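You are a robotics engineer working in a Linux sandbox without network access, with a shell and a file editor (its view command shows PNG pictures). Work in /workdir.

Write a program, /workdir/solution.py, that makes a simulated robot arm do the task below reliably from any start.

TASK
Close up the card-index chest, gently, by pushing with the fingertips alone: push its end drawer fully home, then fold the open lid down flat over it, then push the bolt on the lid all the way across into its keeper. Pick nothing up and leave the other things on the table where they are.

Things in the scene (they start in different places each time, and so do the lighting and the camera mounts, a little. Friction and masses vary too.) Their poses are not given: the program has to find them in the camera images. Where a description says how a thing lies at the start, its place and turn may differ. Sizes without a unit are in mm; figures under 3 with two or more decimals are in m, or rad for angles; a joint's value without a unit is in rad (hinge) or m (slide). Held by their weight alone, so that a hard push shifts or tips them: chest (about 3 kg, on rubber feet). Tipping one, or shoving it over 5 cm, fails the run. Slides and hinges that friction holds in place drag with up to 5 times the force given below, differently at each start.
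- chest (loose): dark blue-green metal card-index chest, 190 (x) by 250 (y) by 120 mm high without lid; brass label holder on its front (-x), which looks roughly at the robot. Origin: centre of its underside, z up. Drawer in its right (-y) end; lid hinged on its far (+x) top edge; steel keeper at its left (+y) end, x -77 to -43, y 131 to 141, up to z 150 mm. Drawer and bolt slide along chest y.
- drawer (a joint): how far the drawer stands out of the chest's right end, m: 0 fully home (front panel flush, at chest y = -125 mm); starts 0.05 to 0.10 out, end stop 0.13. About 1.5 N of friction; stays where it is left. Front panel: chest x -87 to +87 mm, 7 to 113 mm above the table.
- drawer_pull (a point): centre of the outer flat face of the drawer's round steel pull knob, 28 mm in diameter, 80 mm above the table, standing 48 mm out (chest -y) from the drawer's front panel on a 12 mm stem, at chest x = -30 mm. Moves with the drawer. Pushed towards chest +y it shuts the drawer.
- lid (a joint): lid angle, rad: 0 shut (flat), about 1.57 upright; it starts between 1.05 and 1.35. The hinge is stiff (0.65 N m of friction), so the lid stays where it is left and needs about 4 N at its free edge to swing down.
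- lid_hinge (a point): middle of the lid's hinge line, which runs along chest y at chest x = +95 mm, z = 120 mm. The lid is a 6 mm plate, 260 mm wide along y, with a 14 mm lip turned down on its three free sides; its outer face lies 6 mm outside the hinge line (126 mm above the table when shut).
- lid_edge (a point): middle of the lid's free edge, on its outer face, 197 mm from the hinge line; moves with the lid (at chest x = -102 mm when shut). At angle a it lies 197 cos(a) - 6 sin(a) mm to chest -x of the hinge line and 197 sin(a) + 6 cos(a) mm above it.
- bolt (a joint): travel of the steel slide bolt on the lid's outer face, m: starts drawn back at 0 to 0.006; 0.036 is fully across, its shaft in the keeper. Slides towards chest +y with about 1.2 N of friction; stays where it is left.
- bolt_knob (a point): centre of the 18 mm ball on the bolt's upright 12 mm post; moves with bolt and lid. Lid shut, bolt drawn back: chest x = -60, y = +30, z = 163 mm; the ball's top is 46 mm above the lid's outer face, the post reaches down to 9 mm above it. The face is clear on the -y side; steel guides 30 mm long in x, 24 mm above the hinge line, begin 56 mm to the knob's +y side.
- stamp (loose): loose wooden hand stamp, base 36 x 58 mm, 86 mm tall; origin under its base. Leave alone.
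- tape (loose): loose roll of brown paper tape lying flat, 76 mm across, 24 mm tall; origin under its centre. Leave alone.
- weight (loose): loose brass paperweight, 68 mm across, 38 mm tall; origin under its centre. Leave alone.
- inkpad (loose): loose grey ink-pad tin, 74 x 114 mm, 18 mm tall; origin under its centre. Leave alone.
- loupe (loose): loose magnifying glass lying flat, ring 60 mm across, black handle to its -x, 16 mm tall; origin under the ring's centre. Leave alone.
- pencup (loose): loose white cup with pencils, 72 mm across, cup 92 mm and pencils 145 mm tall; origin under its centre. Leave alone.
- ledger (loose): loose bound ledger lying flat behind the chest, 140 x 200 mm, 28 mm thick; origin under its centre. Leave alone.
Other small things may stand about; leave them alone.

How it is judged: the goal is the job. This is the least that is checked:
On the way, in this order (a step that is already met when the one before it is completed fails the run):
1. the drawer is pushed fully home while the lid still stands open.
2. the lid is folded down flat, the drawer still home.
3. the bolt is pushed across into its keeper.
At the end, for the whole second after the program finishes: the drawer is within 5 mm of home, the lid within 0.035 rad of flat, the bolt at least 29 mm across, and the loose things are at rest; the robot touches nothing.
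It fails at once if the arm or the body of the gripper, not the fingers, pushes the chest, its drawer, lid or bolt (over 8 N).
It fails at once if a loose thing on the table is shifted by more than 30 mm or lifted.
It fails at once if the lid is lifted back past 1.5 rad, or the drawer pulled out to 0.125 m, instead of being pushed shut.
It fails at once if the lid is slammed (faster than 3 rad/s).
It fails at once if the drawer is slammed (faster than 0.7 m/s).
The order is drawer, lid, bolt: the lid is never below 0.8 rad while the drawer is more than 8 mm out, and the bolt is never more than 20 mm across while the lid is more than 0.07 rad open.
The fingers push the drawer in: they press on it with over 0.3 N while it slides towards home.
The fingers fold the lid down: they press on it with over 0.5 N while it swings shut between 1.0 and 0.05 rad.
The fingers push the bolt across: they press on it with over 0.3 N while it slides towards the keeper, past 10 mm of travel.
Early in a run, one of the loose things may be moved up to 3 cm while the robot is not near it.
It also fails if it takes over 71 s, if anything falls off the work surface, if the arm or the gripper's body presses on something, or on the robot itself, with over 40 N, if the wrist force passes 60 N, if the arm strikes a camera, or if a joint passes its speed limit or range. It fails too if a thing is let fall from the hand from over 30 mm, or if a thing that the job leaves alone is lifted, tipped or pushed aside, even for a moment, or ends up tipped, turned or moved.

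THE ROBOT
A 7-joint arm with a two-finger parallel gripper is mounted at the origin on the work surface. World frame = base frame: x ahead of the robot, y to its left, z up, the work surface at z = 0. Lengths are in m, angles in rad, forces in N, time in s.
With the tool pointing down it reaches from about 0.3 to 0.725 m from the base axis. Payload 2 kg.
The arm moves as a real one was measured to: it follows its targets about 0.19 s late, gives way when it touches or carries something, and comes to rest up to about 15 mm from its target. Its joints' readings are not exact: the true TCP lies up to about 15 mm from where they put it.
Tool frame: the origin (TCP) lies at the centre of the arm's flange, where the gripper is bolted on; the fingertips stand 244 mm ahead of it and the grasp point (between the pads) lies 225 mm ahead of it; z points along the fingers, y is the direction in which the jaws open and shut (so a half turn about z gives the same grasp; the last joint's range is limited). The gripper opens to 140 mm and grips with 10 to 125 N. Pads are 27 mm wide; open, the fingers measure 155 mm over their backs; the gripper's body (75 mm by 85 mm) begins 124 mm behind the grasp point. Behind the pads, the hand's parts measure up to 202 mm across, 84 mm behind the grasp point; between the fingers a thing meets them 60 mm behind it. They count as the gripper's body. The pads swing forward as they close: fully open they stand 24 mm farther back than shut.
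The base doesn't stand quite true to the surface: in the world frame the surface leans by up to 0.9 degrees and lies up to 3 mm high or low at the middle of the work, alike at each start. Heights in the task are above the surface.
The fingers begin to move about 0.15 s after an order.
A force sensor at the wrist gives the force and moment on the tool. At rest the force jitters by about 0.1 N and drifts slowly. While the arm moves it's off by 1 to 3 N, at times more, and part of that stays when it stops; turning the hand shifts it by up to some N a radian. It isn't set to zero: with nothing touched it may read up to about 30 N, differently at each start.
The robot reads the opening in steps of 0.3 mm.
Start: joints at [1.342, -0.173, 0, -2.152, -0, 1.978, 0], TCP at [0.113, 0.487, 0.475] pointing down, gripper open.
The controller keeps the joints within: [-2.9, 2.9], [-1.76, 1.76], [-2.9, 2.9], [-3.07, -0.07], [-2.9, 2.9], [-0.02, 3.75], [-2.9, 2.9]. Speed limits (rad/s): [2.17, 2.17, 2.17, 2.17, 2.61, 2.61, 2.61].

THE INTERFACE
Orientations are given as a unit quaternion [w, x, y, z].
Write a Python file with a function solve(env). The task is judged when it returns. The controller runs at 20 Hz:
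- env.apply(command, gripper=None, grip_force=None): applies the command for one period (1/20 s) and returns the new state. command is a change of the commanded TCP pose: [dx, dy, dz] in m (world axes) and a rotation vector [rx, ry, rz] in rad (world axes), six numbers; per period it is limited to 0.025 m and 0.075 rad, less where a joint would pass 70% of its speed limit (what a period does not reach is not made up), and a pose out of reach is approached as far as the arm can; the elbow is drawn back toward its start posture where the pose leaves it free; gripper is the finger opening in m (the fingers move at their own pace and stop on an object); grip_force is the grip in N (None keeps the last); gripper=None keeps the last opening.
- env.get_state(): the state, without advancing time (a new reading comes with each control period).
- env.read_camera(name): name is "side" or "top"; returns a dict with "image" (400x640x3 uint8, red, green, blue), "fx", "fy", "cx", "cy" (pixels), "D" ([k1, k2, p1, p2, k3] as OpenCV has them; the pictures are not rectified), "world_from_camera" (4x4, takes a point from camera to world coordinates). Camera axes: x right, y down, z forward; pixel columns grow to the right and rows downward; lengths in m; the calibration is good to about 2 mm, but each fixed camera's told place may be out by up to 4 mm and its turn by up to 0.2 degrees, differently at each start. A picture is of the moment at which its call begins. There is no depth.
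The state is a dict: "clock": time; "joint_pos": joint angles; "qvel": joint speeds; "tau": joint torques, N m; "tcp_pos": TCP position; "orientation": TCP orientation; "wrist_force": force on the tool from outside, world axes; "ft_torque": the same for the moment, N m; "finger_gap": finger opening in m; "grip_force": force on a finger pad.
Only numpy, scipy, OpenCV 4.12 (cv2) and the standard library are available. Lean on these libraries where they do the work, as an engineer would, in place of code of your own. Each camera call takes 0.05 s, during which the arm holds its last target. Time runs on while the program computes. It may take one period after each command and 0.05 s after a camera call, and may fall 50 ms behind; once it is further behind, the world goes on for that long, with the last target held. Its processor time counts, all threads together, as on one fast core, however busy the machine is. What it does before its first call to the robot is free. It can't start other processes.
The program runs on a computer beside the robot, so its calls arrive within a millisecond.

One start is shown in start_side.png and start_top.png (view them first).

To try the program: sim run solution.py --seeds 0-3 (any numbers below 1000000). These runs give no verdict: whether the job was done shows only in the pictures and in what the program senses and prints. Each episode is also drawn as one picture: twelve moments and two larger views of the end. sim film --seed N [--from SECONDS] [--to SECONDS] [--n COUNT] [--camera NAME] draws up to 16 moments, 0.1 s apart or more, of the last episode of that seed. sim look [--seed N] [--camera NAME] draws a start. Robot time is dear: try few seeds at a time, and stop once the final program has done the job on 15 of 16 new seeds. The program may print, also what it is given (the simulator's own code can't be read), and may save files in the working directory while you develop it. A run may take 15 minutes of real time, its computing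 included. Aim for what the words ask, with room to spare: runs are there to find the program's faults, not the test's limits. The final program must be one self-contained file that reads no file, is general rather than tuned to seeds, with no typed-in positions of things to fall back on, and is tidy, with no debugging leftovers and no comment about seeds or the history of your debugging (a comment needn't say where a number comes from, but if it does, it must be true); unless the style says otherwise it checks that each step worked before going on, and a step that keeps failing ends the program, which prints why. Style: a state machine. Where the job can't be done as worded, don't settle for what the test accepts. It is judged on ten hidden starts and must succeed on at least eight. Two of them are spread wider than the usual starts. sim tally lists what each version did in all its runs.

View /workdir/start_side.png

View /workdir/start_top.png

```bash
cd /workdir; ls -la; sim --help; sim run --help; sim look --help; sim film --help; nproc; python3 -c "import cv2,scipy,numpy;print(cv2.__version__,scipy.__version__,numpy.__version__)"; python3 -c "import matplotlib"
```

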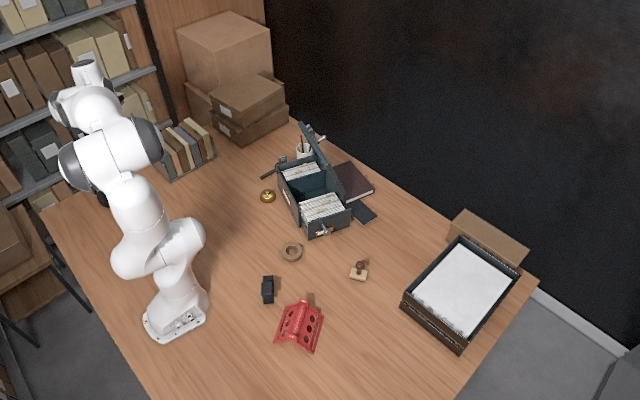

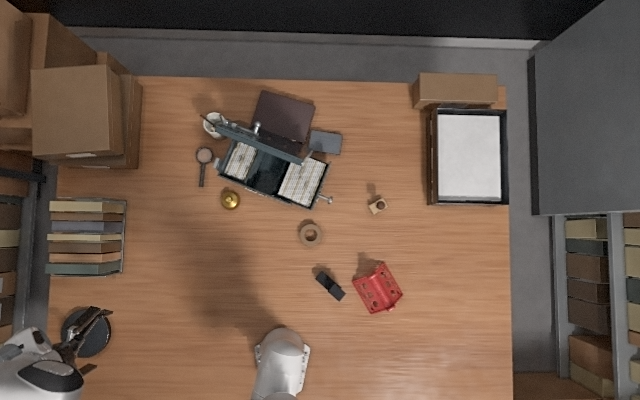

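```text
total 720
drwxr-xr-x  3 agent agent   4096 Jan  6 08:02 .
drwxr-xr-x 23 root  root    4096 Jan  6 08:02 ..
drwxr-xr-x  2 agent agent   4096 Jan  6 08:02 pics
-rw-r--r--  1 agent agent 380579 Jan  1  1970 start_side.png
-rw-r--r--  1 agent agent 340150 Jan  1  1970 start_top.png
usage: sim [-h] {run,look,film,tally} ...

positional arguments:
  {run,look,film,tally}

options:
  -h, --help            show this help message and exit
usage: sim run [-h] [--seeds SEEDS] [--film] program

positional arguments:
  program

options:
  -h, --help     show this help message and exit
  --seeds SEEDS
  --film
usage: sim look [-h] [--seed SEED] [--camera CAMERA]

options:
  -h, --help       show this help message and exit
  --seed SEED
  --camera CAMERA
usage: sim film [-h] [--seed SEED] [--from START] [--to STOP] [--n N]
                [--camera CAMERA]

options:
  -h, --help       show this help message and exit
  --seed SEED
  --from START
  --to STOP
  --n N
  --camera CAMERA
4
4.12.0 1.16.1 2.3.5
Traceback (most recent call last):
  File "<string>", line 1, in <module>
    import matplotlib
ModuleNotFoundError: No module named 'matplotlib'
```

```bash
cd /workdir; mkdir -p data; cat > grab.py <<'E'
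import numpy as np, cv2, time, pickle, os
def solve(env):
    s=env.get_state(); print(s)
    d={'state':s}
    for n in ('side','top'):
        d[n]=[env.read_camera(n) for i in range(4)]
        c=d[n][0]; print({k:v for k,v in c.items() if k!='image'})
    k=len([f for f in os.listdir('data') if f.startswith('g')])
    pickle.dump(d,open('data/g%03d.pkl'%k,'wb'))
E
time sim run grab.py --seeds 0-1; time sim look --seed 2; ls pics data; sim tally
```

```text
seed 0: ran (1.7 s)
  peaks (forces smoothed over 0.04 s; joint_speed as a share of its limit): {'wrist_N': 0.05, 'joint_speed': 0.0}
  printed:
    {'clock': 0.0, 'joint_pos': array([ 1.34197854e+00, -1.74248285e-01, -3.53636730e-04, -2.15098247e+00,
           -3.08115102e-07,  1.97857902e+00,  6.09087035e-06]), 'qvel': array([-2.30217267e-03, -1.52970447e-03, -2.03052946e-03, -9.53650793e-05,
            1.11033779e-03,  3.62482657e-03,  2.60440971e-04]), 'tau': array([ -0.06437735, -24.8458225 ,  -0.22203962,  23.73404381,
             0.65568193,   2.50362154,  -0.03996801]), 'tcp_pos': array([0.11359914, 0.48695976, 0.47587551]), 'orientation': array([-5.97299457e-04,  7.83316760e-01,  6.21622073e-01,  7.03572144e-04]), 'wrist_force': array([  7.28175408,  13.97139114, -23.40053946]), 'ft_torque': array([ 0.37220558, -0.46174693, -0.16164551]), 'grip_force': 0.0, 'finger_gap': 0.139988}
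    {'fx': 396.3563913323466, 'fy': 396.3563913323466, 'cx': 318.4185450607757, 'cy': 197.5175350388239, 'D': array([-0.0786441,  0.       ,  0.       ,  0.       ,  0.       ]), 'world_from_camera': array([[ 0.71408679, -0.50881816,  0.48081611, -0.13216661],
           [-0.69997622, -0.52940012,  0.47934205, -0.76054315],
           [ 0.01064617, -0.67885167, -0.73419825,  1.19120594],
           [ 0.        ,  0.        ,  0.        ,  1.        ]])}
    {'fx': 380.0138049253992, 'fy': 380.0138049253992, 'cx': 320.1239875823549, 'cy': 195.68702605810878, 'D': array([-0.00469239,  0.        ,  0.        ,  0.        ,  0.        ]), 'world_from_camera': array([[-0.0058851 , -0.9966789 ,  0.08121908,  0.42954697],
           [-0.99989361,  0.00478111, -0.0137805 , -0.0907655 ],
           [ 0.01334642, -0.08129154, -0.996601  ,  1.32629069],
           [ 0.        ,  0.        ,  0.        ,  1.        ]])}
seed 1: ran (1.7 s)
  peaks (forces smoothed over 0.04 s; joint_speed as a share of its limit): {'wrist_N': 0.05, 'joint_speed': 0.0}
  printed:
    {'clock': 0.0, 'joint_pos': array([ 1.34198242e+00, -1.74244732e-01, -3.59043171e-04, -2.15098633e+00,
            7.87012802e-07,  1.97858928e+00, -1.57176487e-06]), 'qvel': array([-0.00197086, -0.00068828,  0.00229215,  0.00186469,  0.00139474,
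            0.00190503,  0.00090955]), 'tau': array([ -0.06110862, -24.82150006,  -0.21034694,  23.76299695,
             0.67734805,   2.51296306,  -0.04034884]), 'tcp_pos': array([0.11360011, 0.48696046, 0.47587282]), 'orientation': array([-5.98940127e-04,  7.83314963e-01,  6.21624336e-01,  7.04084478e-04]), 'wrist_force': array([  2.07390215, -13.33654651,  -6.03460995]), 'ft_torque': array([-0.15627725,  0.03011417, -0.13572831]), 'grip_force': 0.0, 'finger_gap': 0.139988}
    {'fx': 396.3563913323466, 'fy': 396.3563913323466, 'cx': 318.4185450607757, 'cy': 197.5175350388239, 'D': array([-0.0786441,  0.       ,  0.       ,  0.       ,  0.       ]), 'world_from_camera': array([[ 0.69536883, -0.53850787,  0.47589018, -0.13257885],
           [-0.7185186 , -0.50815457,  0.47487888, -0.74584999],
           [-0.01390024, -0.67215192, -0.74028277,  1.20522432],
           [ 0.        ,  0.        ,  0.        ,  1.        ]])}
    {'fx': 380.0138049253992, 'fy': 380.0138049253992, 'cx': 320.1239875823549, 'cy': 195.68702605810878, 'D': array([-0.00469239,  0.        ,  0.        ,  0.        ,  0.        ]), 'world_from_camera': array([[-0.02015841, -0.99567497,  0.09069175,  0.41463789],
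           [-0.99974838,  0.01918161, -0.01162943, -0.08069692],
           [ 0.00983952, -0.09090336, -0.99581111,  1.34890942],
           [ 0.        ,  0.        ,  0.        ,  1.        ]])}
2 run
picture: /workdir/pics/look_1.png
data:
g000.pkl
g001.pkl

pics:
look_1.png
version 1, grab.py: 2 runs, on seeds 0-1; peak wrist force 0 N, highest fall 0 mm, largest shift of a thing to be left alone 0 mm
The program as it stands hasn't run.

real	0m5.516s
user	0m0.028s
sys	0m0.008s

real	0m2.501s
user	0m0.035s
sys	0m0.004s
```

View /workdir/pics/look_1.png

```bash
cd /workdir; sed -i 's/print(s)/pass/; s/; print({.*//' grab.py; sim run grab.py --seeds 2-11 | grep seed; cat > crop.py <<'E'
import pickle,cv2,numpy as np,sys
def crop(i,z=5):
    d=pickle.load(open('data/g%03d.pkl'%i,'rb')); o=[]
    for n,(cx,cy) in (('top',(290,160)),('side',(320,190))):
        im=np.mean([c['image'] for c in d[n]],0).astype(np.uint8)[:,:,::-1]
        o.append(cv2.resize(im[cy-90:cy+90,cx-100:cx+100],None,fx=z,fy=z,interpolation=cv2.INTER_CUBIC))
    return np.hstack(o)
cv2.imwrite('a.png',np.vstack([crop(0,4),crop(1,4)]))
cv2.imwrite('b.png',np.vstack([np.hstack([crop(i,2),crop(i+1,2)]) for i in range(2,12,2)]))
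E
python3 crop.py
```

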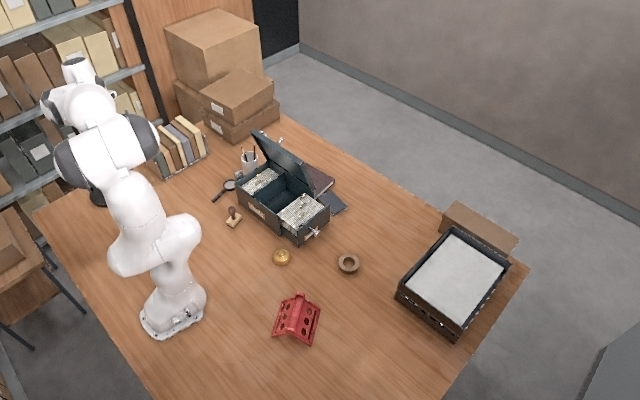

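```text
seed 2: ran (1.7 s)
seed 3: ran (1.7 s)
seed 4: ran (1.7 s)
seed 5: ran (1.7 s)
seed 6: ran (1.7 s)
seed 7: ran (1.7 s)
seed 8: ran (1.7 s)
seed 9: ran (1.7 s)
seed 10: ran (1.7 s)
seed 11: ran (1.7 s)
```

View /workdir/a.png

View /workdir/b.png

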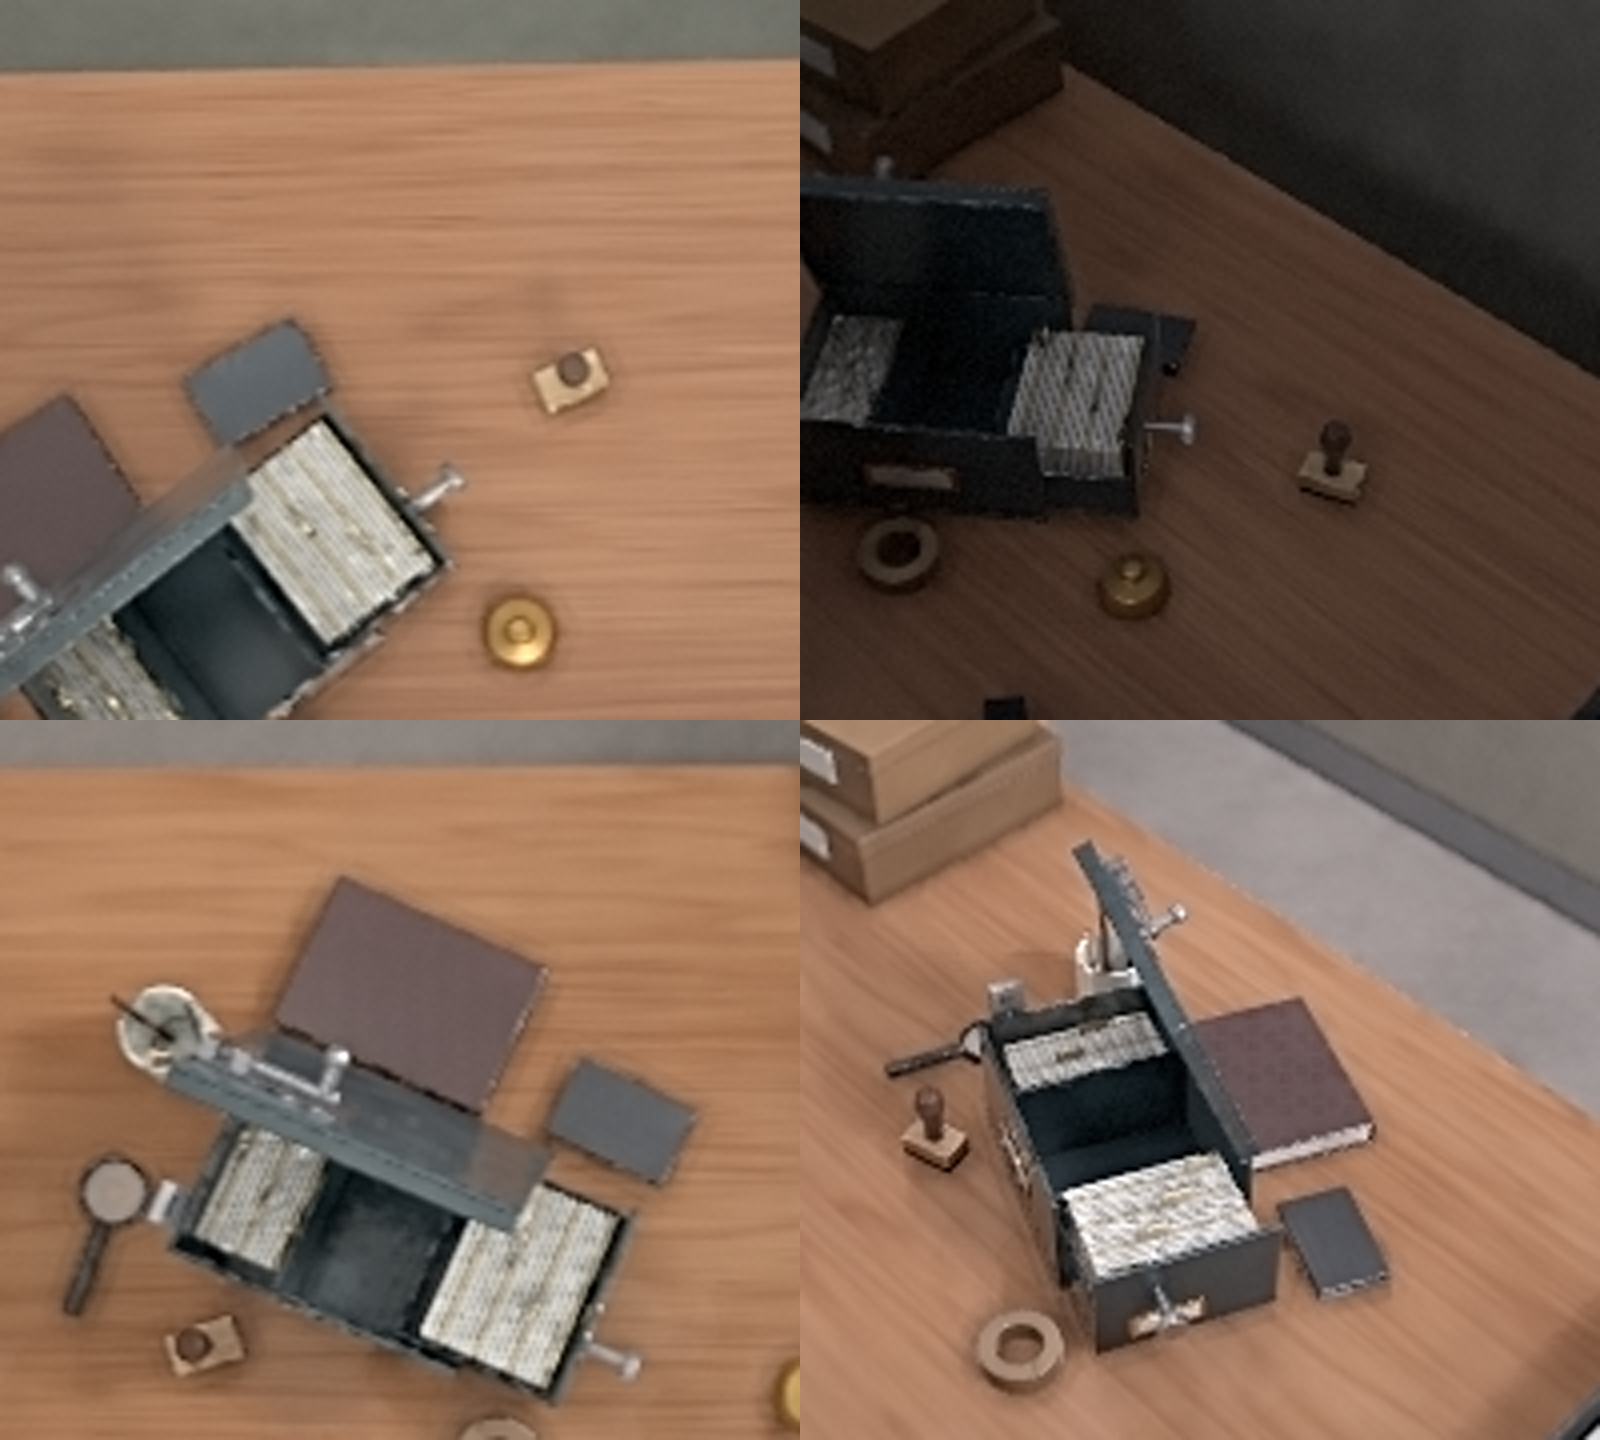

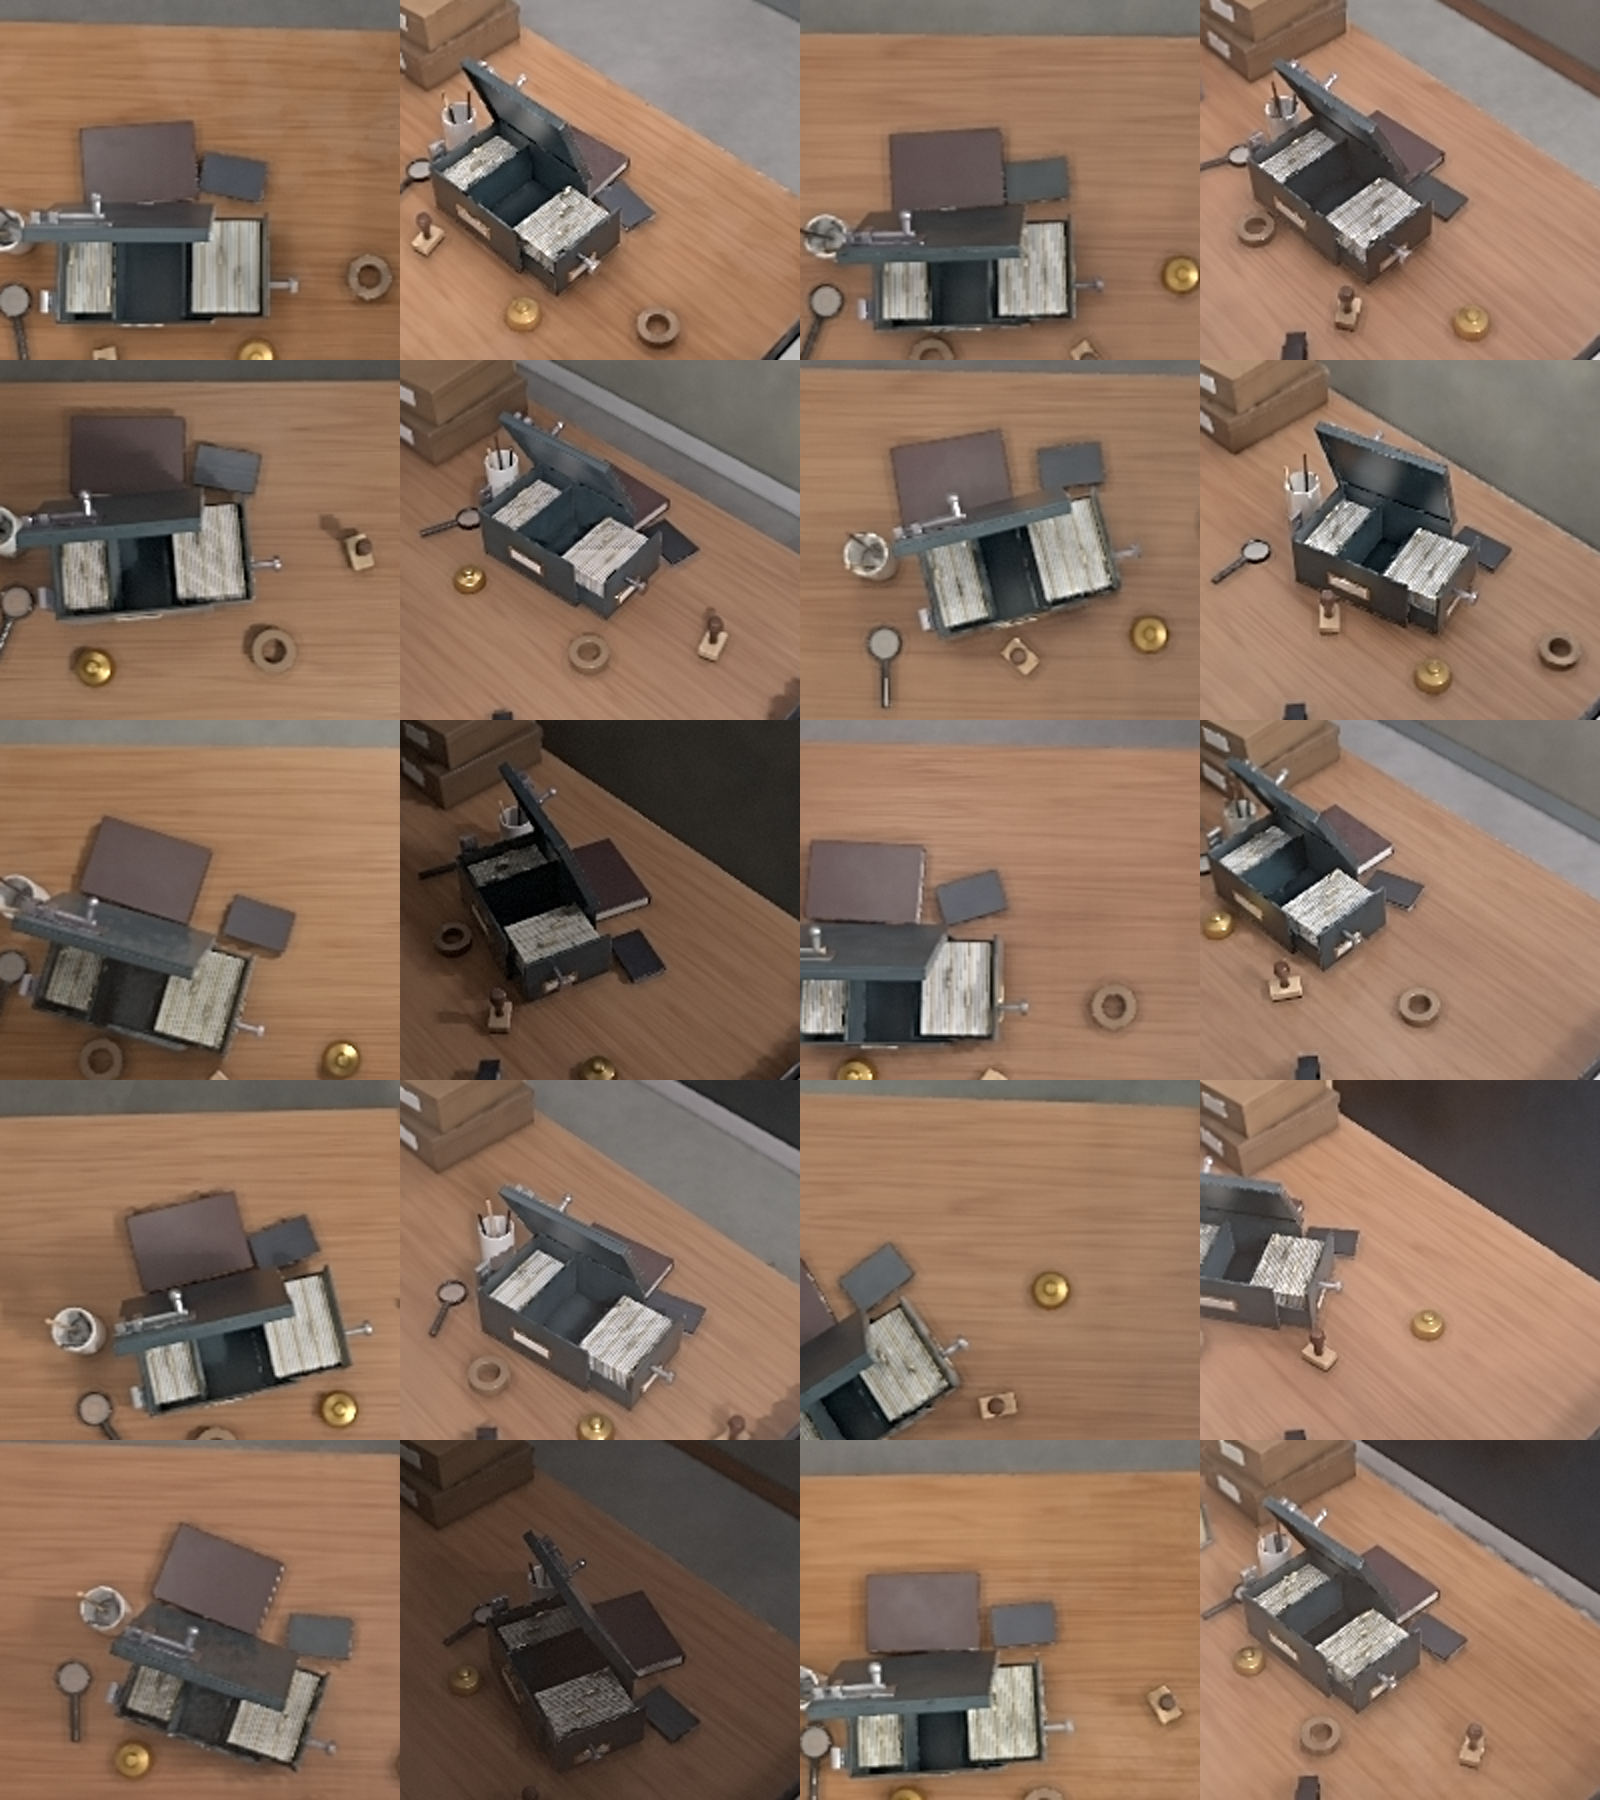

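```bash
cd /workdir; cat > feat.py <<'E'
import pickle,cv2,numpy as np
def load(i):
    d=pickle.load(open('data/g%03d.pkl'%i,'rb')); return d
def rect(c,im,z,res=0.002):
    X,Y=np.meshgrid(np.arange(0.9,0.3,-res),np.arange(0.5,-0.3,-res),indexing='ij')
    P=np.stack([X,Y,0*X+z],-1); T=c['world_from_camera']; p=(P-T[:3,3])@T[:3,:3]
    u=p[...,:2]/p[...,2:]; u*=1+c['D'][0]*(u**2).sum(-1,keepdims=True)
    return cv2.remap(im,(u[...,0]*c['fx']+c['cx']).astype('f4'),(u[...,1]*c['fy']+c['cy']).astype('f4'),cv2.INTER_CUBIC)
rows=[]
for i in (0,1,6,9,10):
    d=load(i); r=[]
    for n in ('top','side'):
        im=np.mean([c['image'] for c in d[n]],0).astype('f4')
        print(i,n,np.std([c['image'] for c in d[n]],0,ddof=1).mean(),np.median(rect(d[n][0],im,0).reshape(-1,3),0))
        im=rect(d[n][0],im,0.11)
        med=np.median(im.reshape(-1,3),0)
        w=(im[...,0]-im[...,2])/(im[...,0]+im[...,2]+4)/((med[0]-med[2])/(med[0]+med[2]+4))
        r+=[np.clip(w*150+60,0,255),np.clip(im[...,2]/med[2]*100,0,255)]
    rows.append(np.hstack(r))
cv2.imwrite('a.png',np.vstack(rows))
E
python3 feat.py
```

View /workdir/a.png

```text
0 top 1.4449688357382975 [166.60501 124.18651  96.90892]
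0 side 2.4888492545540477 [67.97907 48.24021 38.06625]
1 top 1.3838301742409096 [163.21797  118.962036  88.97927 ]
1 side 1.324034133130212 [168.68411 124.93228  98.68126]
6 top 1.6153423733629506 [141.69121 106.58561  81.20691]
6 side 2.2157034794819586 [87.42914  66.49492  51.889374]
9 top 1.599781263329009 [158.38245 121.14828  93.70701]
9 side 1.4667516388373028 [190.3052  146.04047 119.02965]
10 top 1.5159001083600196 [147.50032 107.68405  83.55432]
10 side 2.1117355171688716 [80.7431   58.50427  45.873825]
[ WARN:0@0.532] global loadsave.cpp:1063 imwrite_ Unsupported depth image for selected encoder is fallbacked to CV_8U.
```

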